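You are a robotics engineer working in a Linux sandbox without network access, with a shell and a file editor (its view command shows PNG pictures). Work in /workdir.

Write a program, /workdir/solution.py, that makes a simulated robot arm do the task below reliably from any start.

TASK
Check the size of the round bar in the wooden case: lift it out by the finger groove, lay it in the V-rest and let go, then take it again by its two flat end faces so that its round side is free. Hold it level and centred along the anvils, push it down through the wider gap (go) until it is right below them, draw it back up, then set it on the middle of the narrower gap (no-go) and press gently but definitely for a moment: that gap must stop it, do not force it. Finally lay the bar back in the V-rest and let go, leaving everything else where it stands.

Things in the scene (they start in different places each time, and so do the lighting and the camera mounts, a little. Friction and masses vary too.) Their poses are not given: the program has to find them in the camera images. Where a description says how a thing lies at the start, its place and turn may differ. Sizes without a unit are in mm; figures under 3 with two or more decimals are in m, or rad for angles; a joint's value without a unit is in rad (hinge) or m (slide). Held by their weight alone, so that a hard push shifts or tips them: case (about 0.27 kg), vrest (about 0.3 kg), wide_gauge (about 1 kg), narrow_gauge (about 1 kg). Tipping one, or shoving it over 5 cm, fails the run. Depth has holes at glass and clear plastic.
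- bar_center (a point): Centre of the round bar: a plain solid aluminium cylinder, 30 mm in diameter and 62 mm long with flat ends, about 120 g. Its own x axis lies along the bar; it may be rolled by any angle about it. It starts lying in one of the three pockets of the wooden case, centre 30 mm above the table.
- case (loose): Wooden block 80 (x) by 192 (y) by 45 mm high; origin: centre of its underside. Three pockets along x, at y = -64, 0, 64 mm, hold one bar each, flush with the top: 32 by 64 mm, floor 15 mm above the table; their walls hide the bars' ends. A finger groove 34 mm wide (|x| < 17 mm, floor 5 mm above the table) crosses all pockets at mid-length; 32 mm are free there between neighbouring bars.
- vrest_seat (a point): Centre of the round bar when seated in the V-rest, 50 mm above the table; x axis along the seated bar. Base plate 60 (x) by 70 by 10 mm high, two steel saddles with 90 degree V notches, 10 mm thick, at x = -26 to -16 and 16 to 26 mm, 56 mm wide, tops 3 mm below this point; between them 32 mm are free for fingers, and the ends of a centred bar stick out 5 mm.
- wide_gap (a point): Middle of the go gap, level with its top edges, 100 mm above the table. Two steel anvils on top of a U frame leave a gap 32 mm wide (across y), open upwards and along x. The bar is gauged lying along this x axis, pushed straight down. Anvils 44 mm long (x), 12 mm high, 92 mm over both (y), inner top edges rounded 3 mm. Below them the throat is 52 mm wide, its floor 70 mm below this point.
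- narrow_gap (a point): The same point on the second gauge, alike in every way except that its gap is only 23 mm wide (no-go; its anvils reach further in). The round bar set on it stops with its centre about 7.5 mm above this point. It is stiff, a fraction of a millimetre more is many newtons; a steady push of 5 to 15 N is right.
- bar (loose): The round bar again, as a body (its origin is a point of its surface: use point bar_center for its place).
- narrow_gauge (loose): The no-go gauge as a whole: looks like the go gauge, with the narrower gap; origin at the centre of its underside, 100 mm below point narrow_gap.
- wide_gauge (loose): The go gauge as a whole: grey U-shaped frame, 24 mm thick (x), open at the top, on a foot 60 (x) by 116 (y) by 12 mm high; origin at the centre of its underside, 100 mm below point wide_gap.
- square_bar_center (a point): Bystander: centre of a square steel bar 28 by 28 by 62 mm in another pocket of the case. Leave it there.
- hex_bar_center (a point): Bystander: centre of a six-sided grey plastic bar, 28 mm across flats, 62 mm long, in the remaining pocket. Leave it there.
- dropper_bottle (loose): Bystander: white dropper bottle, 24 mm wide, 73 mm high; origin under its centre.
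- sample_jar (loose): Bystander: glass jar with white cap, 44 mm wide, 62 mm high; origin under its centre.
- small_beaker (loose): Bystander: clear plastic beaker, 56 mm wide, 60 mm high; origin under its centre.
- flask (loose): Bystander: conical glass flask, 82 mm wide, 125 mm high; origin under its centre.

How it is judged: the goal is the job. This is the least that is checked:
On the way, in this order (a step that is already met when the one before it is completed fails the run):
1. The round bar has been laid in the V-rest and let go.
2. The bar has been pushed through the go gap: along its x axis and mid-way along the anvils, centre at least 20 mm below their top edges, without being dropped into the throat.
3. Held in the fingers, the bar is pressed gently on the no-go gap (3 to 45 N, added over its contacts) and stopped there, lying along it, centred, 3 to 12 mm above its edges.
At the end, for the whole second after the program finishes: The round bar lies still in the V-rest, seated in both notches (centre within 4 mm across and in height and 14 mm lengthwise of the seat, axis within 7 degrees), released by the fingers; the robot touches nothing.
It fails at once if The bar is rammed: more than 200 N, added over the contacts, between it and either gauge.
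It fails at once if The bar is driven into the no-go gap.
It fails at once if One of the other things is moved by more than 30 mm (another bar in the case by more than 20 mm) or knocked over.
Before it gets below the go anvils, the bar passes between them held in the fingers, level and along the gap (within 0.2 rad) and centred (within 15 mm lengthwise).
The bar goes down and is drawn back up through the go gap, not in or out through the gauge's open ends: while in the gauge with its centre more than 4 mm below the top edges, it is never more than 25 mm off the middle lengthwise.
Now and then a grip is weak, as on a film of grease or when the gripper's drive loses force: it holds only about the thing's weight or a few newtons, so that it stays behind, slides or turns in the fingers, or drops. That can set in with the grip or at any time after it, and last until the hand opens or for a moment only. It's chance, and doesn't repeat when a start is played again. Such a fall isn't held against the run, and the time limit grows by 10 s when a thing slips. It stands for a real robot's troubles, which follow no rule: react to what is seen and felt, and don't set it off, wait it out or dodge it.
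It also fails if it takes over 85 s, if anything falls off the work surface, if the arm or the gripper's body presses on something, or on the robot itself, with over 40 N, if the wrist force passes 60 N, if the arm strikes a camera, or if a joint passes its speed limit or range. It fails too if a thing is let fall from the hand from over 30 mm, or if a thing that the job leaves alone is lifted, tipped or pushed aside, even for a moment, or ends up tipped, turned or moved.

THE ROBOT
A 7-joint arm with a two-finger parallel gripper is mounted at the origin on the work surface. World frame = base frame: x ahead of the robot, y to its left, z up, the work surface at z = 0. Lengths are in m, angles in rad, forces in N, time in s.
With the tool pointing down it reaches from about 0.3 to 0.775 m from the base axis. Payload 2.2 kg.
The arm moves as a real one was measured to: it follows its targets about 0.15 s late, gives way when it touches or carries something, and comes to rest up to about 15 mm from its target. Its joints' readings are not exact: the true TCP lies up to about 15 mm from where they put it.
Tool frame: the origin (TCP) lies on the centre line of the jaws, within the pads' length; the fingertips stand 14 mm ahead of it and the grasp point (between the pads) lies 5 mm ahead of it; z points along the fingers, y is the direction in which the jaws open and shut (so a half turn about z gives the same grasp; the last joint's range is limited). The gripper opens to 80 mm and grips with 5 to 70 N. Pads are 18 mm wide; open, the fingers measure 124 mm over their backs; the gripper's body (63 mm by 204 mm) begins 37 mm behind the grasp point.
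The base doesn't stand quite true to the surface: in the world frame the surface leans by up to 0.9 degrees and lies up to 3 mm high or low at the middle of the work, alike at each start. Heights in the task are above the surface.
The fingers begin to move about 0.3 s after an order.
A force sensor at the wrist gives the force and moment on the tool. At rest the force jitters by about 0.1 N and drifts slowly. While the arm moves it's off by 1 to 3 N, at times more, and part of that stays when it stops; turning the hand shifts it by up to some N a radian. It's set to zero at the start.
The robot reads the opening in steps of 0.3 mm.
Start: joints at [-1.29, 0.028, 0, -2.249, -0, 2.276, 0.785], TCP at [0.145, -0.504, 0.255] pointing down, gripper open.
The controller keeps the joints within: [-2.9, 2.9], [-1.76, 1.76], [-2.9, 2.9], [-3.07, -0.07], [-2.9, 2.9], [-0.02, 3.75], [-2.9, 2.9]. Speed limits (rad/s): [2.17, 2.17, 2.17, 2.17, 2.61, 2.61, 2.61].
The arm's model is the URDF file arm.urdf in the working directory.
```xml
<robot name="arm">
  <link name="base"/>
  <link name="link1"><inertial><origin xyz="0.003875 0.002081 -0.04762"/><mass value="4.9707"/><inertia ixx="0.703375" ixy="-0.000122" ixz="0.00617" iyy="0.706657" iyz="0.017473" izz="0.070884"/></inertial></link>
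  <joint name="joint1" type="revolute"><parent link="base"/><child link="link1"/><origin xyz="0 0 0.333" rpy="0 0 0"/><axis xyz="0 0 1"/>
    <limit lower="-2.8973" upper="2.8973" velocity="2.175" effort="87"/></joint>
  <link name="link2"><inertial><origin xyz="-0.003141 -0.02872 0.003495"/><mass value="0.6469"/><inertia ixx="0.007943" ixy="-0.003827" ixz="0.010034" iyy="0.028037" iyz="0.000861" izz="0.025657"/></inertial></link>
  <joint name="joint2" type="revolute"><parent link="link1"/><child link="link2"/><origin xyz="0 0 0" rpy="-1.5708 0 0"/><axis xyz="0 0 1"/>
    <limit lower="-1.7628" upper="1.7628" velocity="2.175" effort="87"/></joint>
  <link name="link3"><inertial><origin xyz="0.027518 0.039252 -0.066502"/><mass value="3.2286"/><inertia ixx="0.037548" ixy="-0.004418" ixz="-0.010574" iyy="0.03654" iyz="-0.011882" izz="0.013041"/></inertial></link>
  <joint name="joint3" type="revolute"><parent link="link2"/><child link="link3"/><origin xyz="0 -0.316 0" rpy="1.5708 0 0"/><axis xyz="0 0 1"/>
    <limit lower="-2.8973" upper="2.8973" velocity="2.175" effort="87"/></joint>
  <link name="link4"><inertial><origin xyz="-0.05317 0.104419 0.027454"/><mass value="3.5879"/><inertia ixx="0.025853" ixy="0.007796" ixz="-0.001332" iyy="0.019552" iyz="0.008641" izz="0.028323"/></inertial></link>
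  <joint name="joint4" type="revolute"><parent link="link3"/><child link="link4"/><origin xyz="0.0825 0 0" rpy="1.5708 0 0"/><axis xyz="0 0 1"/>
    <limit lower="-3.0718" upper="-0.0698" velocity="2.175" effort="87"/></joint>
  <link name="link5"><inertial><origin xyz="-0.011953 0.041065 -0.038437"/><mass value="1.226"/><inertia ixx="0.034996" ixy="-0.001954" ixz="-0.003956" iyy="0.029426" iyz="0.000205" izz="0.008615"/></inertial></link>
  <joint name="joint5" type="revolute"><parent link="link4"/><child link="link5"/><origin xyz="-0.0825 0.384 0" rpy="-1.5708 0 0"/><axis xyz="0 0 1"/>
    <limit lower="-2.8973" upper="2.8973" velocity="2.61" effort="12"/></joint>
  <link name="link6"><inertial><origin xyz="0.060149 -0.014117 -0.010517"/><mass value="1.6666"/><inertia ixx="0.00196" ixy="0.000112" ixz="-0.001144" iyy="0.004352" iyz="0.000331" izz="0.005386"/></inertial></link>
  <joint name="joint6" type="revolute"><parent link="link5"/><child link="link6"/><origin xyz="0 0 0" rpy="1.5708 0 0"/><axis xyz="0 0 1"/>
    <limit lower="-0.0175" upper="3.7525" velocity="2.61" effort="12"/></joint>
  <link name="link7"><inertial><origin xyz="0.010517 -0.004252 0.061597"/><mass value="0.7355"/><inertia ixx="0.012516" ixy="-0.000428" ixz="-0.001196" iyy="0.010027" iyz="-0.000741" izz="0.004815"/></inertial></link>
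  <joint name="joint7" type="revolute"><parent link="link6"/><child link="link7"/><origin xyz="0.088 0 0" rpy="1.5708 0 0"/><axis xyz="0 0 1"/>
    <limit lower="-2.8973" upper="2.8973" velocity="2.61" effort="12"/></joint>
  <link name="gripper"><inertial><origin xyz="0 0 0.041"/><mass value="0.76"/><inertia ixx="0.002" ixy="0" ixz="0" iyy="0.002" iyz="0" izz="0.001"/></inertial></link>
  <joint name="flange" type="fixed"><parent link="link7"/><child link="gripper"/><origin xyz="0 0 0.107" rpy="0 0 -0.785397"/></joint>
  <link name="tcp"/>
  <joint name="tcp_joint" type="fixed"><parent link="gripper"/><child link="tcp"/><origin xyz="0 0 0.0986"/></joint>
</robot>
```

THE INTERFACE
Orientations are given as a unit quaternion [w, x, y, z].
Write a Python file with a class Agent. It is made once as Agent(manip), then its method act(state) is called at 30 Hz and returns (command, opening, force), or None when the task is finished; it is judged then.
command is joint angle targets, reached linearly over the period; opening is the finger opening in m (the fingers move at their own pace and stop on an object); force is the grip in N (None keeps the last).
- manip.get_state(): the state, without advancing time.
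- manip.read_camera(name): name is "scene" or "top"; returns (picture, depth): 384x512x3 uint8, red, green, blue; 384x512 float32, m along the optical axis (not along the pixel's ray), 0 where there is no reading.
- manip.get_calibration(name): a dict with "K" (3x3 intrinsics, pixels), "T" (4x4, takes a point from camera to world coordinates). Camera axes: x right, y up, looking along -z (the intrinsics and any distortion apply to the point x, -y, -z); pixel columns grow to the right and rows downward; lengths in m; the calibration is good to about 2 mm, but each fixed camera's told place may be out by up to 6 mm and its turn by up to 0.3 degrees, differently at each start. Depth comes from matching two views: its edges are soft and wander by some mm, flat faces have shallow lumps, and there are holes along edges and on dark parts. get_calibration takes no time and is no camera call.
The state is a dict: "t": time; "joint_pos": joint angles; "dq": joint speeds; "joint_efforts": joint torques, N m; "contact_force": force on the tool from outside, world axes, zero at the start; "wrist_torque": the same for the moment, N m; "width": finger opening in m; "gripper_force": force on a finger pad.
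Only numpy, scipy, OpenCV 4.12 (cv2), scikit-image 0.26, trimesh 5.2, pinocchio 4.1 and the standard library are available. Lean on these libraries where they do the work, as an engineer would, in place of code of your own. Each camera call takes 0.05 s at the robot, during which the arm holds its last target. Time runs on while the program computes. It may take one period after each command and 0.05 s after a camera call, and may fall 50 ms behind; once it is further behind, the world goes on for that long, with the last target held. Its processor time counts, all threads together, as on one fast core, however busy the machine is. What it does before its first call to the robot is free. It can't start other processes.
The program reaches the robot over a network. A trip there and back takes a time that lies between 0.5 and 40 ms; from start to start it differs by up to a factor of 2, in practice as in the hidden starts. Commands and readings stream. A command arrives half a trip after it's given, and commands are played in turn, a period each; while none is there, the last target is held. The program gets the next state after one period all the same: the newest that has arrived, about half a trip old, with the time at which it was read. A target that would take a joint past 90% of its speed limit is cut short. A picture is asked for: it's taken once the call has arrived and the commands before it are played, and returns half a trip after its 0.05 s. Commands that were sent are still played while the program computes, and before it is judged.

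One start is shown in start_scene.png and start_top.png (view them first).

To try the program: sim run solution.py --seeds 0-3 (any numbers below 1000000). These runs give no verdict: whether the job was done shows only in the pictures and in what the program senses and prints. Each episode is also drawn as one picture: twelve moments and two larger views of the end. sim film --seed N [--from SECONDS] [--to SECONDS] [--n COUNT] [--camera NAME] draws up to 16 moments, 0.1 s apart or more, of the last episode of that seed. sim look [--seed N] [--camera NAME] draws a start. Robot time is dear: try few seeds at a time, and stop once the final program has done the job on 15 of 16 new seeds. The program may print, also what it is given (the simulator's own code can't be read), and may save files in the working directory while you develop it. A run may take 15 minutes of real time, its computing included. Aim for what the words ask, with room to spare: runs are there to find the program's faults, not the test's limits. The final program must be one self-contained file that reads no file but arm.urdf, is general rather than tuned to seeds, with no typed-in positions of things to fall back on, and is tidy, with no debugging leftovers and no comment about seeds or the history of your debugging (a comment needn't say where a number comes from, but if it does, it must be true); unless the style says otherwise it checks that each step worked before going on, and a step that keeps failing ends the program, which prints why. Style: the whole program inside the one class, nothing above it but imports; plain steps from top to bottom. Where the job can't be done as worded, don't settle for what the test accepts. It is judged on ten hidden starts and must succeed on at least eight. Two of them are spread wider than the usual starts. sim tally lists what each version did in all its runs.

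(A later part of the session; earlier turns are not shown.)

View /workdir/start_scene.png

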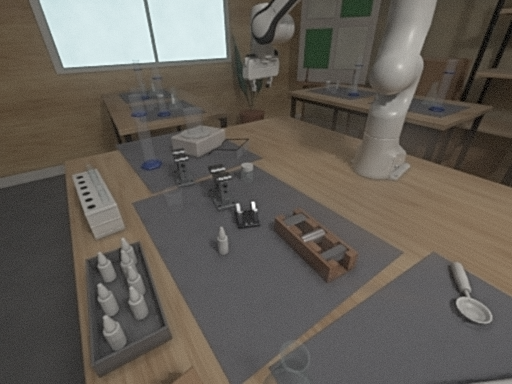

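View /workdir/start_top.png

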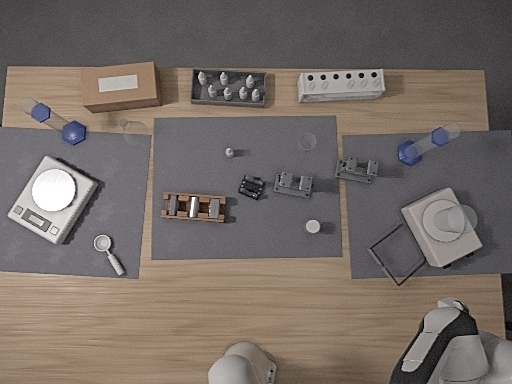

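```bash
cd /workdir; cat > solution.py <<'E'
import itertools
from collections import deque

import cv2
import numpy as np
import pinocchio as pin
from scipy import ndimage
from scipy.optimize import least_squares
from scipy.spatial.transform import Rotation
from scipy.special import expit


class Agent:
    """Gauges the round bar: case, V-rest, go gap, no-go gap, V-rest.

    Places are in the table frame, whose plane z = 0 is the work surface. A pose is
    (x, y, z, yaw). A hand pose is that of the TCP with the fingers down, followed by a tilt
    about the tool's x axis. A shape is an array of boxes, each as three (low, high) pairs.
    The steps are generators that yield once per control period.
    """

    class Trouble(Exception):
        """A step did not work; the message says why."""

    DT = 1 / 30
    ATTEMPTS = 5
    GRIP_FORCE = 40.0
    PRESS_FORCE = 9.0

    RADIUS, LENGTH, WEIGHT = 0.015, 0.062, 1.2
    POCKETS, POCKET_Z = (-0.064, 0.0, 0.064), 0.030
    SEAT_Z, ANVIL_Z, NO_GO_Z, THROAT_Z = 0.050, 0.100, 0.1075, 0.045
    BELOW_ANVILS_Z = 0.071      # the bar's centre when all of it is below the anvils
    TRAVEL_Z = 0.150            # the bar's centre when carried
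    GRASP_POINT = 0.005         # ahead of the TCP
    SIDE_OPENING, FULL_OPENING = 0.046, 0.080

    # The arm's response, fitted to its logged torques: springs and dampers at the joints and
    # at the flange, dry friction, and a steady load that its controller leaves uncompensated.
    JOINT_SPRING = np.diag([40.0, 30, 50, 25, 35, 25, 10])
    JOINT_DAMPER = np.diag([4.0, 6, 5, 5, 3, 2, 1])
    FLANGE_SPRING = np.diag([750.0, 750, 750, 15, 15, 15])
    FLANGE_DAMPER = np.diag([37.0, 37, 37, 2, 2, 2])
    FRICTION = np.array([0.8, 1.16, 0.68, 0.85, 0.8, 0.9, 0.49])
    STEADY_LOAD = np.array([-0.13, -1.6, 0.0, 0.9, 0.0, 0.06, 0.1])

    def __init__(self, manip):
        cv2.setNumThreads(1)
        self.manip = manip
        self.model = pin.buildModelFromUrdf("arm.urdf")
        self.data = self.model.createData()
        self.tcp = self.model.getFrameId("tcp")
        self.flange = self.model.getFrameId("gripper")
        self.shapes = {
            "case": self.mirrored((17, 40, -96, 96, 0, 45), (-17, 17, -96, 96, 0, 5),
                                  (-17, 17, -14, 14, 15, 44), (-17, 17, 50, 78, 15, 44)),
            "rest": self.mirrored((-30, 30, -35, 35, 0, 10), (16, 26, -28, 28, 10, 31),
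                                  (16, 26, 6, 28, 31, 39), (16, 26, 14, 28, 39, 47)),
            "go": self.gauge_shape(32),
            "no_go": self.gauge_shape(23),
        }
        self.poses = {}
        self.cameras = {}
        self.table = np.eye(4)          # table frame to base frame
        self.shift = np.zeros(5)        # true hand pose less the pose by the joint readings
        self.forces = deque(maxlen=8)
        self.force_zero = np.zeros(3)
        self.integral = np.zeros(7)
        self.push = 0.0                 # downward force asked of the arm
        self.opening = self.FULL_OPENING
        self.held_width = None          # None while the hand is empty
        self.by_ends = False
        self.hang = self.GRASP_POINT    # from the TCP to the bar's centre
        self.script = self.job()

    def act(self, state):
        self.state = state
        self.forces.append(state["contact_force"])
        try:
            next(self.script)
        except StopIteration:
            return None
        except self.Trouble as trouble:
            print(f"Stopped: {trouble}.")
            return None
        return self.joint_command(), self.opening, self.GRIP_FORCE

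    # ------------------------------------------------------------------ the job

    def job(self):
        self.survey()
        bar = self.pocket
        passed = stopped = False
        for _ in range(self.ATTEMPTS):
            try:
                if bar is None:
                    bar = yield from self.find_bar()
                if self.held_width or not self.is_seated(bar):
                    if not self.held_width:
                        yield from self.pick(bar)
                    yield from self.lay_in_rest()
                if not stopped:
                    yield from self.pick(self.seat(), ends_only=True)
                    if not passed:
                        yield from self.pass_go_gap()
                        passed = True
                    yield from self.press_on_no_go_gap()
                    stopped = True
                    yield from self.lay_in_rest()
                if not self.is_seated((yield from self.find_bar())):
                    raise self.Trouble("the bar is not seated in the V-rest")
                print("Done: the bar passes the go gap and is stopped by the no-go gap.")
                return
            except self.Trouble as trouble:
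                print(f"{self.state['t']:.1f} s: {trouble}.")
                yield from self.withdraw()
                bar = self.seat() if self.held_width else None
        raise self.Trouble(f"the job went wrong {self.ATTEMPTS} times")

    def pick(self, bar, ends_only=False):
        """Take the bar that lies at the given pose, and lift it."""
        self.by_ends, self.hang, self.opening, tilt = self.choose_grasp(bar, ends_only)
        yield from self.hover(bar)
        goal = self.hand_pose(bar, tilt)
        if tilt:
            yield from self.move(self.at_height(goal, self.hand()[2]))
        yield from self.move(goal + [0, 0, 0.008, 0, 0], speed=0.2, force_limit=7)
        if not (yield from self.feel(goal[2], speed=0.025, force=4)):
            if self.hand()[2] > goal[2] + 0.004:
                raise self.Trouble("the hand is blocked on its way to the bar")
            yield from self.move(self.hand() + [0, 0, 0.001, 0, 0])
        yield from self.grip()
        if self.is_in_throat(bar):
            yield from self.draw_out_of_throat()
        yield from self.lift()

    def lay_in_rest(self):
        """Lower the bar until the notches carry it, let go and lift the hand clear."""
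        seat = self.seat()
        yield from self.hover(seat)
        tilt = 0.0 if self.by_ends else self.choose_grasp(seat, sides_only=True)[3]
        goal = self.hand_pose(seat, tilt)
        if tilt:
            yield from self.move(self.at_height(goal, self.hand()[2]))
        yield from self.move(goal + [0, 0, 0.016, 0, 0], speed=0.2, force_limit=7)
        yield from self.zero_force()
        if (yield from self.feel(goal[2] - 0.018, speed=0.018, force=3, across=seat)):
            raise self.Trouble("the bar did not meet the V-rest")
        yield from self.let_go()
        yield from self.lift()

    def pass_go_gap(self):
        """Push the bar down through the go gap until it is below the anvils, and draw it up."""
        gauge = self.poses["go"]
        yield from self.hover(gauge)
        above = self.hand_pose(self.at_height(gauge, self.ANVIL_Z + 0.020))
        yield from self.move(above, speed=0.1, force_limit=7)
        yield from self.zero_force()
        through = yield from self.feel(self.BELOW_ANVILS_Z + self.hang, 0.016, 4, gauge)
        yield from self.wait(0.4)
        through = through and self.hand()[2] - self.hang < self.BELOW_ANVILS_Z + 0.002
        drawn_up = yield from self.feel(above[2], 0.018, 4, gauge)
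        if not (through and drawn_up):
            raise self.Trouble("the bar sticks in the go gap")
        yield from self.lift()

    def press_on_no_go_gap(self):
        """Set the bar on the no-go gap and press; take a new grip there if it slides."""
        gauge = self.poses["no_go"]
        yield from self.hover(gauge)
        stop = self.hand_pose(self.at_height(gauge, self.NO_GO_Z))
        for _ in range(3):
            yield from self.move(stop + [0, 0, 0.014, 0, 0], speed=0.1, force_limit=7)
            yield from self.zero_force()
            sank = yield from self.feel(stop[2] - 0.006, 0.014, 3.5, gauge)
            if not sank and (yield from self.press(gauge)):
                yield from self.lift()
                return
            if self.force()[2] < 0.5 * self.WEIGHT:
                raise self.Trouble("the no-go gap does not stop the bar")
            print(f"{self.state['t']:.1f} s: the bar slides in the fingers; gripping it anew.")
            yield from self.let_go()
            yield from self.move(stop)
            yield from self.grip()
        raise self.Trouble("the grip does not hold the bar against the no-go gap")

    def press(self, gauge):
        """Press steadily for a moment. True if the bar stayed put under the full force."""
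        start_z = self.hand()[2]
        self.target[2] = start_z - self.shift[2]
        self.push = 2.0
        steady = 0
        for _ in range(120):
            force = self.force()
            self.push += np.clip(2.5 * (self.PRESS_FORCE - force[2]), -12, 12) * self.DT
            self.push = min(self.push, 1.5 * self.PRESS_FORCE)
            self.target[:2] += self.give_way(force, gauge) * self.DT
            steady = steady + 1 if abs(force[2] - self.PRESS_FORCE) < 2.5 else 0
            if steady * self.DT > 1.0 or self.hand()[2] < start_z - 0.005:
                break
            yield from self.tick()
        self.push = 0.0
        return steady * self.DT > 1.0

    def draw_out_of_throat(self):
        """Bring a bar that was picked off the throat's floor back up through the go gap."""
        gauge = self.poses["go"]
        under = self.hand_pose(self.at_height(gauge, self.THROAT_Z + 0.012))
        yield from self.move(self.at_height(self.hand(), under[2]))
        yield from self.move(under)
        yield from self.zero_force()
        if not (yield from self.feel(self.ANVIL_Z + 0.02 + self.hang, 0.018, 4, gauge)):
            raise self.Trouble("the bar sticks under the go anvils")

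    def withdraw(self):
        """After trouble, go straight up; keep hold of the bar if it is still in the fingers."""
        self.push = 0.0
        self.target = self.hand() - self.shift
        if not self.held_width:
            self.opening = self.SIDE_OPENING
        try:
            yield from self.lift()
        except self.Trouble as trouble:
            print(f"{self.state['t']:.1f} s: {trouble}.")
            yield from self.lift()

    # ------------------------------------------------------------------ the fingers

    def grip(self):
        """Close on the bar, and check its width between the fingers."""
        width = self.LENGTH if self.by_ends else 2 * self.RADIUS
        open_width, self.opening = self.opening, 0.0
        yield from self.wait(0.9)
        found = self.state["width"]
        if abs(found - width) > 0.0015:
            self.opening = open_width
            yield from self.wait(0.7)
            raise self.Trouble(f"the fingers closed to {found * 1000:.1f} mm, not on the bar")
        self.held_width = found

    def let_go(self):
        self.held_width = None
        self.target[2] = self.hand()[2] - self.shift[2]
        self.opening = self.FULL_OPENING if self.by_ends else self.SIDE_OPENING
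        for _ in range(60):
            yield from self.tick()
            if self.state["width"] > self.opening - 0.004:
                return
        raise self.Trouble("the fingers do not open")

    def choose_grasp(self, bar, ends_only=False, sides_only=False):
        """The plainest grasp that keeps the hand clear: (by ends, hang, opening, tilt).

        On the round side the hand may tilt about the bar; on the ends it may grip higher up.
        """
        if self.is_in_throat(bar):
            return True, 0.0235, self.FULL_OPENING, 0.0
        grasps = []
        if not ends_only:
            grasps += [(False, self.GRASP_POINT, self.SIDE_OPENING, tilt)
                       for tilt in (0, 0.08, -0.08, 0.16, -0.16, 0.26, -0.26, 0.4, -0.4)]
        if not sides_only and bar is not self.pocket:
            grasps += [(True, self.GRASP_POINT + rise, self.FULL_OPENING, 0.0)
                       for rise in (0.004, 0.008, 0.012, 0.015, 0.017)]
        room = []
        for grasp in grasps:
            places = [bar, self.seat()] if grasp[0] else [bar]
            room.append(min(self.spare_room(place, *grasp) for place in places))
            if room[-1] >= 0:
                break
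        if max(room) < -0.008:
            raise self.Trouble("there is no room for the hand at the bar")
        return grasps[int(np.argmax(room))]

    def spare_room(self, bar, by_ends, hang, opening, tilt):
        """The hand's distance from the obstacles in this grasp, less a margin."""
        pose = self.hand_pose(bar, tilt, by_ends, hang)
        near = self.obstacles[np.linalg.norm(self.obstacles[:, :2] - pose[:2], axis=1) < 0.17]
        points = (near - pose[:3]) @ self.upright(pose)
        half = opening * 500
        body = self.mirrored((-31.5, 31.5, -102, 102, 32, 200))
        fingers = self.mirrored((-9, 9, half, half + 15, -14, 8), (-11, 11, half, half + 22, 8, 32))
        return min(self.distance(body, points).min() - 0.006,
                   self.distance(fingers, points).min() - 0.002)

    # ------------------------------------------------------------------ moving

    def hover(self, place):
        """Travel to above a place, and measure there where the hand really is."""
        above = self.hand_pose(self.at_height(place, self.TRAVEL_Z))
        yield from self.move(above)
        yield from self.wait(0.3)
        self.measure_hand()
        yield from self.move(above)
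        yield from self.zero_force()

    def lift(self):
        pose = self.target + self.shift
        yield from self.move(self.at_height(pose, self.TRAVEL_Z + self.hang), speed=0.2)

    def move(self, pose, speed=0.5, force_limit=None):
        """Move smoothly to a hand pose; long moves swing round the base."""
        ends = np.array([self.target, pose - self.shift])
        length = np.linalg.norm(ends[1, :3] - ends[0, :3])
        ends[:, :2] = np.c_[np.hypot(ends[:, 0], ends[:, 1]), np.arctan2(ends[:, 1], ends[:, 0])]
        step = ends[1] - ends[0]
        turn = max(abs(step[1]), abs(step[3] - step[1]), 3 * abs(step[4]))
        duration = max(1.9 * length / speed, 1.9 * turn / 1.7, 2.4 * np.sqrt(length), 0.2)
        for u in np.linspace(0, 1, int(duration / self.DT) + 2)[1:]:
            radius, bearing, *rest = ends[0] + step * u ** 3 * (10 - 15 * u + 6 * u * u)
            self.target = np.r_[radius * np.cos(bearing), radius * np.sin(bearing), rest]
            yield from self.tick()
            if force_limit and np.linalg.norm(self.force()) > force_limit:
                raise self.Trouble("the hand ran into something")

    def feel(self, z, speed, force, across=None):
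        """Creep up or down to height z, pushing with no more than about the given force.

        If `across` is a pose, give way across its x axis, so that a gap or notch guides the bar.
        True on arrival, False if something stops the hand squarely.
        """
        z -= self.shift[2]
        direction = np.sign(z - self.target[2])
        velocity = np.zeros(3)
        blocked = 0
        for _ in range(int((abs(z - self.target[2]) / speed + 4) / self.DT)):
            felt = self.force()
            against = -direction * felt[2]
            sideways = np.zeros(2) if across is None else self.give_way(felt, across)
            side_load = np.linalg.norm(sideways) / 0.002
            pace = np.clip(1.3 * (1 - (against + side_load) / force), -0.3, 1)
            velocity += 0.5 * (np.r_[sideways, direction * speed * pace] - velocity)
            self.target[:3] += velocity * self.DT
            if direction * (self.target[2] - z) >= 0:
                return True
            blocked = blocked + 1 if against > 0.7 * force and side_load < 0.3 else 0
            if blocked > 5:
                break
            yield from self.tick()
        return False

    def give_way(self, force, pose):
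        """The level velocity with which to yield to the force across a pose's x axis."""
        across = np.array([-np.sin(pose[3]), np.cos(pose[3])])
        side = force[:2] @ across
        return across * 0.002 * np.clip(side - np.clip(side, -0.5, 0.5), -4, 4)

    def wait(self, seconds):
        for _ in range(round(seconds / self.DT)):
            yield from self.tick()

    def tick(self):
        """Let one period pass, and watch that the bar is still in the fingers."""
        yield
        if self.held_width and self.state["width"] < self.held_width - 0.005:
            self.held_width = None
            raise self.Trouble("the bar slipped out of the fingers")

    def zero_force(self):
        yield from self.wait(0.4)
        self.force_zero = np.mean(self.forces, axis=0)

    def force(self):
        return np.mean(list(self.forces)[-3:], axis=0) - self.force_zero

    def hand(self):
        """Where the hand is now."""
        pin.framesForwardKinematics(self.model, self.data, self.state["joint_pos"])
        frame = np.linalg.solve(self.table, self.data.oMf[self.tcp].homogeneous)
        yaw, _, tilt = Rotation.from_matrix(frame[:3, :3] * [1, -1, -1]).as_euler("ZYX")
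        yaw += 2 * np.pi * np.round((self.target[3] - yaw) / (2 * np.pi))
        return np.r_[frame[:3, 3], yaw, tilt] + self.shift

    def hand_pose(self, bar, tilt=0.0, by_ends=None, hang=None):
        """The hand pose that holds the bar at the given pose, with little turn of the wrist."""
        by_ends = self.by_ends if by_ends is None else by_ends
        hang = self.hang if hang is None else hang
        yaws = bar[3] + np.pi * (np.arange(-2, 3) + by_ends / 2)
        wrist = np.pi / 4 + np.arctan2(bar[1], bar[0]) - yaws
        cost = abs(wrist - self.plan[0][6]) + 0.4 * abs(wrist) + 10 * (abs(wrist) > 2.6)
        pose = np.r_[bar[:3], yaws[cost.argmin()], tilt]
        pose[:3] += hang * self.upright(pose)[:, 2]
        return pose

    def joint_command(self):
        """Joint targets that make the soft, sticky arm follow self.target closely."""
        goal = self.table[:3, :3] @ self.target[:3] + self.table[:3, 3]
        turn = self.table[:3, :3] @ self.upright(self.target) * [1, -1, -1]
        q = self.plan[0].copy()
        moving = [0, 1, 3, 4, 5, 6]
        for _ in range(3):
            pin.framesForwardKinematics(self.model, self.data, q)
            frame = self.data.oMf[self.tcp]
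            miss = np.r_[goal - frame.translation, pin.log3(turn @ frame.rotation.T)]
            jacobian = self.jacobian(q, self.tcp)
            q[moving] += np.linalg.solve(jacobian[:, moving], miss)
        self.plan.appendleft(q)

        plan = self.plan
        speed = (plan[0] - plan[1]) / self.DT
        acceleration = (plan[0] - 2 * plan[1] + plan[2]) / self.DT ** 2
        error = (plan[3] + plan[4]) / 2 - self.state["joint_pos"]   # the arm follows late
        creep = np.clip(error / 0.002, -1, 1) * (abs(error) > 0.0003)
        self.integral = np.clip(self.integral + 0.5 * creep * self.DT, -0.4, 0.4)
        unstick = 0.9 * np.clip(speed / 0.005 + error / 0.001, -1, 1)
        flange = self.jacobian(q, self.flange)
        spring = self.JOINT_SPRING + flange.T @ self.FLANGE_SPRING @ flange
        damper = self.JOINT_DAMPER + flange.T @ self.FLANGE_DAMPER @ flange
        inertia = pin.crba(self.model, self.data, q) + 0.1 * np.eye(7)
        upward = (self.WEIGHT if self.held_width else 0.0) - self.push
        torque = (self.STEADY_LOAD + self.FRICTION * (unstick + self.integral)
                  + damper @ speed + inertia @ acceleration + jacobian[2] * upward)
        return q + np.linalg.solve(spring, torque)

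    def jacobian(self, q, frame):
        return pin.computeFrameJacobian(self.model, self.data, q, frame, pin.LOCAL_WORLD_ALIGNED)

    # ------------------------------------------------------------------ seeing

    def survey(self):
        """Find the table, the case, the V-rest, the gauges, the round bar and all obstacles."""
        views = {}
        for name in ("top", "scene"):
            self.cameras[name] = dict(self.manip.get_calibration(name))
            picture, depth = self.photograph(name, 4)
            self.table = self.fit_table(self.cloud(name, depth))
            self.cameras[name]["T"] = np.linalg.solve(self.table, self.cameras[name]["T"])
            views[name] = picture, depth
        picture, depth = views["top"]
        self.first_cloud = self.cloud("top", depth)
        self.find_fixtures(picture, self.first_cloud)
        self.align_scene_camera(self.cloud("scene", views["scene"][1]))
        self.pocket = self.find_round_bar(views)
        self.obstacles = self.find_obstacles(views)

        self.plan = deque([self.state["joint_pos"]] * 5, maxlen=5)
        self.target = np.zeros(5)
        self.target = self.hand()
        self.home = self.target.copy()

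    def fit_table(self, cloud):
        """The frame of the work surface, as one camera sees it."""
        points = cloud[::3, ::3].reshape(-1, 3)
        middle = np.array([0.5, 0.0, 0.0])
        points = points[(abs(points - middle) < [0.25, 0.4, 0.03]).all(axis=1)] - middle
        terms = np.c_[points[:, :2], np.ones(len(points))]
        flat = np.ones(len(points), bool)
        for tolerance in (0.01, 0.005, 0.003, 0.003, 0.003):
            plane = np.linalg.lstsq(terms[flat], points[flat, 2], rcond=None)[0]
            flat = abs(terms @ plane - points[:, 2]) < tolerance
        frame = np.eye(4)
        frame[:3, :3] = Rotation.from_rotvec([plane[1], -plane[0], 0]).as_matrix()
        frame[:3, 3] = middle + [0, 0, plane[2]] - frame[:3, :3] @ middle
        return frame

    def find_fixtures(self, picture, cloud):
        """Match each shape to the heights seen from above, then snap it to the picture."""
        points = cloud[np.isfinite(cloud[..., 2])]
        for name in ("case", "rest"):
            rough, = self.match_heights(points, self.shapes[name], 1, name)
            fitted, _ = self.fit_heights(points, self.shapes[name], rough)
            self.poses[name], _ = self.snap(picture, name, fitted)

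        gauges, wideness = [], []
        for rough in self.match_heights(points, self.gauge_shape(27.5), 2, "gauge"):
            fitted, go_misfit = self.fit_heights(points, self.shapes["go"], rough)
            _, no_go_misfit = self.fit_heights(points, self.shapes["no_go"], fitted)
            as_go, go_score = self.snap(picture, "go", fitted)
            as_no_go, no_go_score = self.snap(picture, "no_go", fitted)
            gauges.append((as_go, as_no_go))
            wideness.append(go_score - no_go_score + 10 * np.log(no_go_misfit / go_misfit))
        wide = int(np.argmax(wideness))
        self.poses["go"], self.poses["no_go"] = gauges[wide][0], gauges[1 - wide][1]

    def match_heights(self, points, shape, count, name):
        """Rough poses of the best matches of a shape within the arm's reach."""
        cell, corner, size = 0.005, np.array([0.15, -0.7]), (150, 280)
        index = np.round((points[:, :2] - corner) / cell).astype(int)
        inside = ((index >= 0) & (index < size)).all(axis=1)
        heights = np.zeros(size, np.float32)
        np.maximum.at(heights, tuple(index[inside].T), points[inside, 2])
        half = shape[:, :2, 1].max(axis=0) + 0.012
        reach = int(np.hypot(*half) / cell) + 1
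        grid = np.moveaxis(np.mgrid[-reach:reach + 1, -reach:reach + 1, :1], 0, -1)[:, :, 0] * cell
        yaws = np.radians(np.arange(-90, 90, 7.5))
        misfit = []
        for yaw in yaws:
            local = self.to_local(grid, np.r_[0, 0, 0, yaw])[..., :2]
            pattern = self.relief(shape, local).astype(np.float32)
            mask = (abs(local) < half).all(axis=-1).astype(np.float32)
            misfit.append(cv2.matchTemplate(heights, pattern, cv2.TM_SQDIFF, mask=mask)
                          / (pattern ** 2).sum())
        misfit = np.array(misfit)
        poses = []
        for _ in range(count):
            k, i, j = np.unravel_index(misfit.argmin(), misfit.shape)
            if misfit[k, i, j] > 0.4:
                raise self.Trouble(f"cannot find the {name}")
            poses.append(np.r_[corner + (np.array([i, j]) + reach) * cell, 0, yaws[k]])
            misfit[:, max(i - 12, 0):i + 12, max(j - 12, 0):j + 12] = np.inf
        return poses

    def fit_heights(self, points, shape, pose):
        """Refine a pose on the heights seen from above: (pose, misfit)."""
        half = shape[:, :2, 1].max(axis=0) + 0.012
        points = points[(abs(self.to_local(points, pose)[:, :2]) < half).all(axis=1)]

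        def misses(x):
            local = self.to_local(points, np.insert(x, 2, 0))
            return self.relief(shape, local[:, :2]) - local[:, 2]

        fit = least_squares(misses, pose[[0, 1, 3]], loss="soft_l1", f_scale=0.01,
                            x_scale=[1, 1, 20], xtol=1e-4)
        return np.insert(fit.x, 2, 0), fit.cost / len(points)

    def snap(self, picture, name, pose):
        """Refine a pose on the edges and screws in the top picture: (pose, score)."""
        corners = np.array(list(itertools.product((1, -1), (1, -1), (1,))))
        if name == "case":
            shape, screws, brightness = self.mirrored((17, 40, -96, 96, 0, 45)), corners, 0
        elif name == "rest":
            shape = self.mirrored((-30, 30, -35, 35, 0, 10), (16, 26, -28, 28, 10, 47))
            screws, brightness = corners * [0.008, 0.0295, 0.012], 1
        else:
            shape = self.shapes[name]
            screws, brightness = corners * [0.015, 0.036, self.ANVIL_Z], -1
        edges, seen = self.visible_edges(shape, self.to_local(self.cameras["top"]["T"][:3, 3], pose))
        ends = self.project("top", self.to_table(edges[:, [0, -1]], pose))
        along = ends[:, 1] - ends[:, 0]
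        length = np.linalg.norm(along, axis=1)
        use = (length > 3) & (seen.sum(axis=1) >= 4)
        edges, seen, along = edges[use], seen[use], along[use] / length[use, None]
        slopes = [cv2.Sobel(picture, -1, *order, scale=1 / 8) for order in ((0, 1), (1, 0))]
        grey = picture.mean(axis=2)
        spots = brightness * (cv2.GaussianBlur(grey, (0, 0), 0.7) - cv2.GaussianBlur(grey, (0, 0), 1.6))

        def scores(poses):
            pixels = self.project("top", self.to_table(edges.reshape(-1, 3), poses[:, None]))
            down, right = (self.sample(s, pixels).reshape(len(poses), *seen.shape, 3) for s in slopes)
            step = down * along[:, None, :1] - right * along[:, None, 1:]
            contrast = np.linalg.norm((step * seen[..., None]).mean(axis=2), axis=-1)
            spot = self.sample(spots, self.project("top", self.to_table(screws, poses[:, None])))
            return np.log1p(contrast / 8).sum(axis=1) + 3 * np.log1p(spot.clip(0) / 4).sum(axis=1)

        for span, count in ((0.004 if name == "case" else 0.0075, 11), (0.0014, 5), (0.0005, 5)):
            steps = np.linspace(-span, span, count)
            poses = pose + np.array(list(itertools.product(steps, steps, [0], 12 * steps)))
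            score = scores(poses)
            pose = poses[score.argmax()]
        return pose, score.max()

    def visible_edges(self, shape, eye):
        """Points along short pieces of a shape's edges, and which of them the eye can see."""
        pieces = []
        for box, axis in itertools.product(shape, range(3)):
            others = [i for i in range(3) if i != axis]
            count = max(1, round(np.ptp(box[axis]) / 0.03))
            for corner in itertools.product(*box[others]):
                line = np.zeros((6 * count, 3))
                line[:, others] = corner
                line[:, axis] = np.linspace(box[axis, 0] + 0.002, box[axis, 1] - 0.002, len(line))
                pieces += list(line.reshape(count, 6, 3))
        pieces = np.array(pieces)
        start = pieces[:, :, None, :, None]
        crossings = (shape + [0.0002, -0.0002] - start) / (eye[:, None] - start)
        enter, leave = crossings.min(axis=-1).max(axis=-1), crossings.max(axis=-1).min(axis=-1)
        return pieces, ~((enter < leave) & (leave > 0)).any(axis=-1)

    def align_scene_camera(self, cloud):
        """Shift and turn the scene camera so that it agrees with the top one on the fixtures."""
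        points = cloud[cloud[..., 2] > 0.006]
        groups = []
        for name, pose in self.poses.items():
            near = points[np.linalg.norm(points - pose[:3], axis=1) < 0.15]
            near = near[self.distance(self.shapes[name], self.to_local(near, pose)) < 0.018]
            groups.append((self.shapes[name], pose, near[::1 + len(near) // 900]))

        def misses(x):
            move = np.insert(x, 2, 0)
            return np.concatenate([self.distance(shape, self.to_local(self.to_table(near, move), pose))
                                   for shape, pose, near in groups])

        x = np.zeros(3)
        for scale in (0.008, 0.002):
            x = least_squares(misses, x, loss="cauchy", f_scale=scale, ftol=1e-5).x
        move = np.eye(4)
        move[:3, :3] = Rotation.from_euler("z", x[2]).as_matrix()
        move[:2, 3] = x[:2]
        self.cameras["scene"]["T"] = move @ self.cameras["scene"]["T"]
        self.table = self.table @ np.linalg.inv(move)

    def find_round_bar(self, views):
        """The round bar's pose: its top is shaded from side to side, the others' are flat."""
        strip = np.moveaxis(np.mgrid[-0.022:0.022:15j, -0.0055:0.0055:9j, 0.044:0.044:1j], 0, -1)
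        pockets = [np.r_[self.to_table(np.r_[0, y, self.POCKET_Z], self.poses["case"]),
                         self.poses["case"][3]] for y in self.POCKETS]
        shading = np.zeros(len(pockets))
        for name, (picture, _) in views.items():
            for i, pocket in enumerate(pockets):
                pixels = self.project(name, self.to_table(strip[:, :, 0], self.at_height(pocket, 0)))
                profile = np.median(self.sample(picture, pixels).mean(axis=-1), axis=0)
                shading[i] += np.log(profile.std() + 1)
        return pockets[shading.argmax()]

    def find_obstacles(self, views):
        """Points on everything that the hand must not touch, glass included."""
        loose = np.vstack([self.cloud(name, depth)[self.is_smooth(depth)]
                           for name, (_, depth) in views.items()])
        reach = np.hypot(loose[:, 0], loose[:, 1])
        loose = loose[(loose[:, 2] > 0.015) & (loose[:, 2] < 0.2) & (reach > 0.2) & (reach < 0.9)]
        fixtures = []
        for name, pose in self.poses.items():
            shape = self.shapes[name]
            half = shape[:, :2, 1].max(axis=0) + 0.012
            loose = loose[(abs(self.to_local(loose, pose)[:, :2]) > half).any(axis=1)]
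            for x, y, z in shape:
                top = np.meshgrid(np.linspace(*x, 8), np.linspace(*y, int(np.ptp(y) / 0.005) + 2), z[1])
                fixtures.append(self.to_table(np.stack(top, axis=-1).reshape(-1, 3), pose))
        fixtures = np.vstack(fixtures)
        fixtures = fixtures[(abs(self.to_local(fixtures, self.pocket)) > [0.018, 0.02, 1]).any(axis=1)]

        glass = np.mgrid[0.2:0.9:0.007, -0.7:0.7:0.007, 0.02:0.19:0.02].reshape(3, -1).T
        for name, (_, depth) in views.items():
            holes = ndimage.binary_opening(ndimage.binary_fill_holes(np.isnan(depth)), iterations=2)
            column, row = np.round(self.project(name, glass)).astype(int).T
            glass = glass[holes[row.clip(0, holes.shape[0] - 1), column.clip(0, holes.shape[1] - 1)]]
        blur = [0, 0, 0.008]        # depth rounds off thin tips
        return np.vstack([fixtures, loose + blur, glass])

    def measure_hand(self):
        """Fit the hand's body and the wrist to the scene camera's depth, and update self.shift."""
        told = self.hand()[:4]
        cloud = self.cloud("scene", self.photograph("scene", 2)[1])
        points = cloud[(abs(cloud - told[:3] - [0, 0, 0.08]) < [0.14, 0.14, 0.08]).all(axis=-1)]
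        eye = self.cameras["scene"]["T"][:2, 3]
        sight = told[:2] - eye
        corners = np.array(list(itertools.product((0.017, -0.017), (0.0985, -0.0985), (0.053,))))

        def surface(local):
            x, y, z = local.T
            u, v = abs(x) - 0.0146, abs(y) - 0.0959 + 0.095 * (z - 0.055)
            body = np.hypot(u.clip(0), v.clip(0)) + np.maximum(u, v).clip(None, 0) - 0.003
            return np.where(z < 0.09, body, np.hypot(x, y) - 0.0442)

        def outline_middle(body):
            rays = body[:, :2] - eye
            side = rays @ [-sight[1], sight[0]] / (rays @ sight) * np.linalg.norm(sight)
            return (side.min() + side.max()) / 2

        pose = told.copy()
        for tolerance in (0.02, 0.006):
            local = self.to_local(points, pose)
            x, y, z = local.T
            near = abs(surface(local)) < tolerance
            rounded = (abs(y) > 0.08) & (abs(x) > 0.011) & (tolerance < 0.01)
            body = near & (abs(z - 0.055) < 0.013)
            wrist = near & (abs(z - 0.136) < 0.014) & (y > -0.01)
            if body.sum() < 150:
                raise self.Trouble("the scene camera does not see the hand")
            faces = points[body & ~rounded | wrist]
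            middle = outline_middle(points[body])

            def misses(step):
                moved = pose + np.insert(step, 2, 0)
                miss = surface(self.to_local(faces, moved))
                miss *= 6 / np.sqrt(len(miss) * (1 + (miss / 0.002) ** 2))
                return np.r_[miss, outline_middle(self.to_table(corners, moved)) - middle]

            pose += np.insert(least_squares(misses, np.zeros(3), x_scale=[1, 1, 10]).x, 2, 0)
            x, y, z = self.to_local(points, pose).T
            side = (abs(abs(x) - 0.0176) < 0.004) & (abs(y) < 0.085) & (abs(z - 0.035) < 0.025)
            if side.sum() > 100:    # its points spread evenly from the lower edge up to 0.06
                pose[2] += 2 * z[side].mean() - 0.06 - 0.033
        if np.linalg.norm(pose[:3] - told[:3]) > 0.03:
            raise self.Trouble("the hand is not where its joints say")
        self.shift[:4] += pose - told

    def find_bar(self):
        """Take the arm out of the top camera's way, and find the bar by what has changed."""
        bearing = np.arctan2(self.target[1], self.target[0])
        drawn_in = np.r_[0.3 * np.cos(bearing), 0.3 * np.sin(bearing), 0.22, self.target[3], 0]
        for park in (drawn_in, self.home):
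            yield from self.move(park)
            yield from self.wait(0.2)
            picture, depth = self.photograph("top", 3)
            cloud = self.cloud("top", depth)
            bar = self.locate_bar(cloud)
            if bar is not None:
                return bar
        raise self.Trouble("cannot find the bar")

    def locate_bar(self, cloud):
        rise = cloud[..., 2] - self.first_cloud[..., 2]
        arm = ndimage.binary_dilation(cloud[..., 2] > 0.15, iterations=4)
        table = np.hypot(cloud[..., 0], cloud[..., 1]) < 0.85
        labels, count = ndimage.label((rise > 0.012) & ~arm & table & (cloud[..., 2] > 0.012))
        areas = np.bincount(labels.ravel(), minlength=count + 2)[1:]
        if areas.max() > 70:
            points = cloud[labels == 1 + areas.argmax()]
            top = np.percentile(points[:, 2], 85)
            points = points[points[:, 2] > top - 0.014]
            axis = np.linalg.eigh(np.cov(points[:, :2].T))[1][:, 1]
            return np.r_[points[:, :2].mean(axis=0), max(top - 0.014, self.RADIUS),
                         np.arctan2(axis[1], axis[0])]
        pocket = (abs(self.to_local(self.first_cloud, self.pocket)) < [0.015, 0.008, 0.03]).all(axis=-1)
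        return self.pocket if abs(np.nanmedian(rise[pocket])) < 0.006 else None

    def seat(self):
        return self.at_height(self.poses["rest"], self.SEAT_Z)

    def is_seated(self, bar):
        offset = self.to_local(bar[:3], self.seat())
        askew = abs(np.sin(bar[3] - self.seat()[3]))
        return (abs(offset) < [0.009, 0.006, 0.005]).all() and askew < 0.25

    def is_in_throat(self, bar):
        offset = self.to_local(bar[:3], self.at_height(self.poses["go"], self.THROAT_Z))
        return (abs(offset) < [0.02, 0.02, 0.01]).all()

    def photograph(self, name, count):
        """The mean of several pictures and depths; the depth is NaN where none has a reading."""
        pictures, depths = zip(*(self.manip.read_camera(name) for _ in range(count)))
        readings = np.count_nonzero(depths, axis=0)
        depth = np.sum(depths, axis=0) / np.where(readings, readings, np.nan)
        return np.mean(pictures, axis=0, dtype=np.float32), depth

    def cloud(self, name, depth):
        k, frame = self.cameras[name]["K"], self.cameras[name]["T"]
        row, column = np.indices(depth.shape)
        rays = np.dstack([(column - k[0, 2]) / k[0, 0], (k[1, 2] - row) / k[1, 1], -np.ones_like(row)])
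        return (rays * depth[..., None]) @ frame[:3, :3].T + frame[:3, 3]

    def project(self, name, points):
        k, frame = self.cameras[name]["K"], self.cameras[name]["T"]
        x, y, z = np.moveaxis((points - frame[:3, 3]) @ frame[:3, :3], -1, 0)
        return np.stack([k[0, 2] - k[0, 0] * x / z, k[1, 2] + k[1, 1] * y / z], axis=-1)

    @staticmethod
    def sample(image, pixels):
        return cv2.remap(image, pixels.astype(np.float32), None, cv2.INTER_CUBIC)

    @staticmethod
    def is_smooth(depth):
        """False where the depth is missing or smeared across an edge."""
        return np.hypot(*np.gradient(depth)) < 0.012

    # ------------------------------------------------------------------ geometry

    @staticmethod
    def mirrored(*boxes):
        """A shape from boxes (x0, x1, y0, y1, z0, z1) in mm and their mirror images in x and y."""
        return np.array(sorted({(x, y, (z0, z1)) for x0, x1, y0, y1, z0, z1 in boxes
                                for x in ((x0, x1), (-x1, -x0))
                                for y in ((y0, y1), (-y1, -y0))})) / 1000

    def gauge_shape(self, gap_mm):
        return self.mirrored((-30, 30, -58, 58, 0, 12), (-12, 12, -26, 26, 12, 30),
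                             (-12, 12, 26, 46, 12, 88), (-22, 22, gap_mm / 2, 46, 88, 100))

    @staticmethod
    def relief(shape, xy):
        """A shape's height over the given places, with edges as soft as the depth camera's."""
        height = 0.0
        for box in shape[np.argsort(shape[:, 2, 1])]:
            cover = expit((xy - box[:2, 0]) / 0.002) - expit((xy - box[:2, 1]) / 0.002)
            height = height + (box[2, 1] - height) * cover.prod(axis=-1)
        return height

    @staticmethod
    def distance(shape, points):
        """Each point's distance from a shape, negative inside it."""
        beyond = abs(points[:, None] - shape.mean(axis=2)) - np.ptp(shape, axis=2) / 2
        return (np.linalg.norm(beyond.clip(0), axis=-1) + beyond.max(axis=-1).clip(None, 0)).min(axis=1)

    @staticmethod
    def to_table(points, pose):
        cos, sin = np.cos(pose[..., 3]), np.sin(pose[..., 3])
        x, y, z = np.moveaxis(points, -1, 0)
        return np.stack([pose[..., 0] + cos * x - sin * y, pose[..., 1] + sin * x + cos * y,
                         pose[..., 2] + z], axis=-1)

    @staticmethod
    def to_local(points, pose):
        return (points - pose[:3]) @ Rotation.from_euler("z", pose[3]).as_matrix()

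    @staticmethod
    def upright(hand_pose):
        """The hand's axes, with z pointing from the fingers back to the wrist."""
        return Rotation.from_euler("ZX", hand_pose[3:]).as_matrix()

    @staticmethod
    def at_height(pose, z):
        return np.r_[pose[:2], z, pose[3:]]
E
cat > dev/t1.py <<'E'
import sys,glob,pickle,time; sys.path.insert(0,'.')
import numpy as np, cv2
from solution import Agent
np.set_printoptions(precision=1,suppress=True,linewidth=190)
class Fake:
    def __init__(s,d): s.d=d; s.i=0
    def get_calibration(s,n): return s.d[n]['cal']
    def read_camera(s,n): s.i+=1; return s.d[n]['fr'][s.i%4]
def ortho(a,im,pose,half,z,res=.0007):
    x,y=np.mgrid[half[0]:-half[0]:-res,half[1]:-half[1]:-res]
    return a.sample(im,a.project('top',a.to_table(np.stack([x,y,0*x+z],-1),pose)))[...,::-1].clip(0,255).astype(np.uint8)
rows=[];RES=[]
for fn in sorted(glob.glob('data/cap*')):
    a=Agent(Fake(pickle.load(open(fn,'rb')))); a.state=dict(joint_pos=np.array([-1.29,.028,0,-2.249,0,2.276,.785]))
    V={}
    def tr(fr,ev,arg):
        if ev=='return' and fr.f_code.co_name in('find_fixtures','find_round_bar'): V.update(fr.f_locals)
    t=time.process_time(); sys.setprofile(tr); a.survey(); sys.setprofile(None); t=time.process_time()-t
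    g=[a.choose_grasp(a.pocket),a.choose_grasp(a.seat(),sides_only=True),a.choose_grasp(a.seat(),True)]
    room=np.array([a.spare_room(p,*x) for p,x in zip((a.pocket,a.seat(),a.seat()),g)]+[a.spare_room(a.at_height(a.poses['go'],.071),*g[2])])*1e3
    from scipy.optimize import least_squares
    P=a.cloud('scene',a.photograph('scene',4)[1]); P=P[P[...,2]>.006]; r=[]
    for k,p in a.poses.items():
        Q=P[np.linalg.norm(P-p[:3],axis=1)<.15]; Q=Q[a.distance(a.shapes[k],a.to_local(Q,p))<.01]
        r+=list(least_squares(lambda x:a.distance(a.shapes[k],a.to_local(Q,p+np.r_[x,0,0])),[0,0],loss='cauchy',f_scale=.002).x*1e3)
    RES.append(r)
    print(fn[-9:-3],'%.1f'%t,np.array(V['wideness']),V['shading'],g[0][3],g[1][3],round(g[2][1],3),room,np.array(r))
    im=a.photograph('top',4)[0]; c=ortho(a,im,a.poses['case'],(.045,.1),.044); cv2.circle(c,(int(143-a.POCKETS[V['shading'].argmax()]/.0007),8),4,(0,255,0),-1)
    row=[c]
    for k,h,z,m in(('rest',.045,.012,(.008,.0295)),('go',.055,.1,(.015,.036)),('no_go',.055,.1,(.015,.036))):
        c=ortho(a,im,a.poses[k],(.045,h),z)
        for i in(1,-1):
            for j in(1,-1): c[round((.045+i*m[0])/.0007),round((h+j*m[1])/.0007)-3:][:7]=(0,0,255); c[round((.045+i*m[0])/.0007)-3:,round((h+j*m[1])/.0007)][:7]=(0,0,255)
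        row.append(c)
    rows.append(np.hstack(row))
print(np.mean(RES,0),np.std(RES,0))
cv2.imwrite('pics/a.png',np.hstack([np.vstack(rows[:12]),np.vstack(rows[12:24])]))
E
python dev/t1.py
```

View /workdir/pics/a.png

```text
.37085 2.3 [-0.4  6.6] [1.9 2.9 6.7] 0 0 0.022 [ 3.   5.  -2.  16.7] [-0.5  1.2  0.  -1.2  0.1 -0.6 -0.4  0.8]
.37319 2.0 [2.3 4.6] [3.  4.4 7.1] 0 0 0.009 [ 3.   5.  12.9  6. ] [ 0.7  1.6  0.4 -2.3  0.9 -0.2 -0.7 -0.8]
.37366 2.1 [-1.9  8.1] [3.  7.9 3.5] 0 0 0.022 [ 3.   5.  -2.  16.7] [ 0.4  0.6  0.2 -0.   0.1  0.1 -0.2 -0.2]
.37379 2.2 [5.7 3. ] [3.3 2.7 7.7] 0 0 0.009 [ 3.   5.  12.9  6. ] [-0.2 -0.3  0.8 -1.3 -0.1  0.1 -0.3  1.3]
.37717 2.2 [6.6 4. ] [3.2 7.2 2.8] 0 0 0.009 [  3.    5.   12.9 -10.2] [ 0.1 -0.3  0.  -0.8 -0.7  0.2  0.4  1.1]
.37718 2.2 [ 6.  -0.7] [1.8 4.1 6.5] 0 0 0.009 [ 3.   5.  12.9  6. ] [ 0.5  0.2  0.4 -1.1 -0.3 -0.7 -0.7  0.8]
.38588 2.2 [4.1 1.7] [2.9 7.2 3.4] 0 0 0.009 [ 3.   5.  12.9  6. ] [-0.2 -1.   1.5 -1.5 -0.6  0.5 -0.4  0.2]
.38691 2.3 [ 6.8 -1.5] [3.4 4.9 1.3] 0 -0.26 0.009 [ 3.   5.  12.9  6. ] [-0.1 -0.4  1.1 -3.3 -0.7  0.4  1.5 -0.3]
.38830 2.3 [6.3 0. ] [1.5 3.6 7.3] 0 0 0.009 [ 3.   2.3 12.9  6. ] [ 0.2 -0.4  0.1 -2.3 -0.9 -0.3  0.2  0.9]
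.38896 2.3 [1.7 7.5] [4.3 7.3 1.7] 0 0 0.009 [ 3.   5.  12.9  6. ] [-0.2  0.1  1.3 -3.4 -0.9  0.4  0.6 -0.4]
.39743 2.2 [7.6 0.2] [4.6 1.9 7.1] 0 0 0.009 [ 3.   5.  12.9  6. ] [-1.6  4.7 -0.8  0.3  1.3 -0.2 -1.6 -2.8]
.39814 2.1 [7.1 2.6] [3.9 6.9 1.4] 0 0 0.022 [ 3.   5.  -2.  16.7] [ 0.6  0.6  1.2 -2.1 -1.6  0.7 -0.1 -0.6]
.39862 2.2 [-0.   5.6] [7.4 4.9 2.1] -0.16 0 0.009 [-0.7  5.  12.9  6. ] [ 0.3  0.5 -0.7 -0.4  0.7 -0.4 -0.5  0.4]
.39984 2.2 [-0.7  6.7] [2.5 7.2 1.8] 0 0 0.022 [ 3.   5.  -2.  16.7] [-0.  -0.2  0.  -0.  -0.4  0.7 -0.2 -0.1]
.40053 2.2 [ 7.5 -1.1] [1.6 6.7 2.4] 0 0 0.022 [ 3.   5.  -2.  16.7] [-0.  -0.9  0.5 -2.7  0.2  1.1 -0.7  0.3]
.40276 2.1 [14.3 -3.4] [4.3 2.5 8.1] 0 0 0.022 [ 3.   5.  -2.  16.7] [-0.  -0.   1.3 -1.8  0.1  0.2 -1.1  0.4]
.40303 2.2 [9.7 1.8] [2.2 4.4 6.9] 0 0 0.022 [ 3.   5.  -2.  16.7] [-0.2  0.7  1.1 -0.4 -0.4  0.3 -0.8 -0. ]
.40431 2.2 [2.1 4.3] [2.4 4.8 7.1] 0 0 0.009 [ 3.   5.  12.9  6. ] [-0.   2.6  0.7 -2.2  0.1  0.1 -0.1 -0.8]
38.345 2.2 [1.3 5.7] [2.3 1.5 5.2] 0 0 0.009 [  3.    5.    7.7 -18.2] [ 0.2 -0.3  0.  -1.6 -0.1  0.1 -0.3  0.2]
38.557 2.3 [ 7.8 -1.6] [6.8 2.3 3.5] 0 0 0.009 [ 3.   5.  12.9  6. ] [-0.2 -1.6  0.8 -1.2 -1.2  0.8 -0.8  0.9]
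38.658 2.2 [7.5 2.4] [1.8 3.9 7.5] 0 0 0.009 [ 3.   5.  12.9  6. ] [ 0.3  0.9 -0.1 -1.5 -1.   0.6  0.3 -0.1]
38.692 2.2 [10.9  0.1] [2.3 6.9 3.1] 0 0 0.009 [ 3.   5.  12.9  6. ] [-0.1 -0.5  0.4 -0.9 -0.5  0.7 -0.1  0. ]
44.232 2.2 [-1.4  6.6] [3.1 7.2 2. ] 0 0 0.009 [ 3.   2.9 12.9  6. ] [ 0.  -0.6 -0.  -1.4  0.5  0.7 -0.8  0.3]
44.377 2.2 [7.  0.3] [5.9 3.6 1.9] 0 0 0.022 [ 3.   5.  -2.  16.7] [-0.2  0.9  0.3 -0.7  0.5  0.9 -1.1 -1.4]
[-0.   0.3  0.4 -1.4 -0.2  0.3 -0.3  0. ] [0.4 1.3 0.6 1.  0.7 0.5 0.6 0.9]
```

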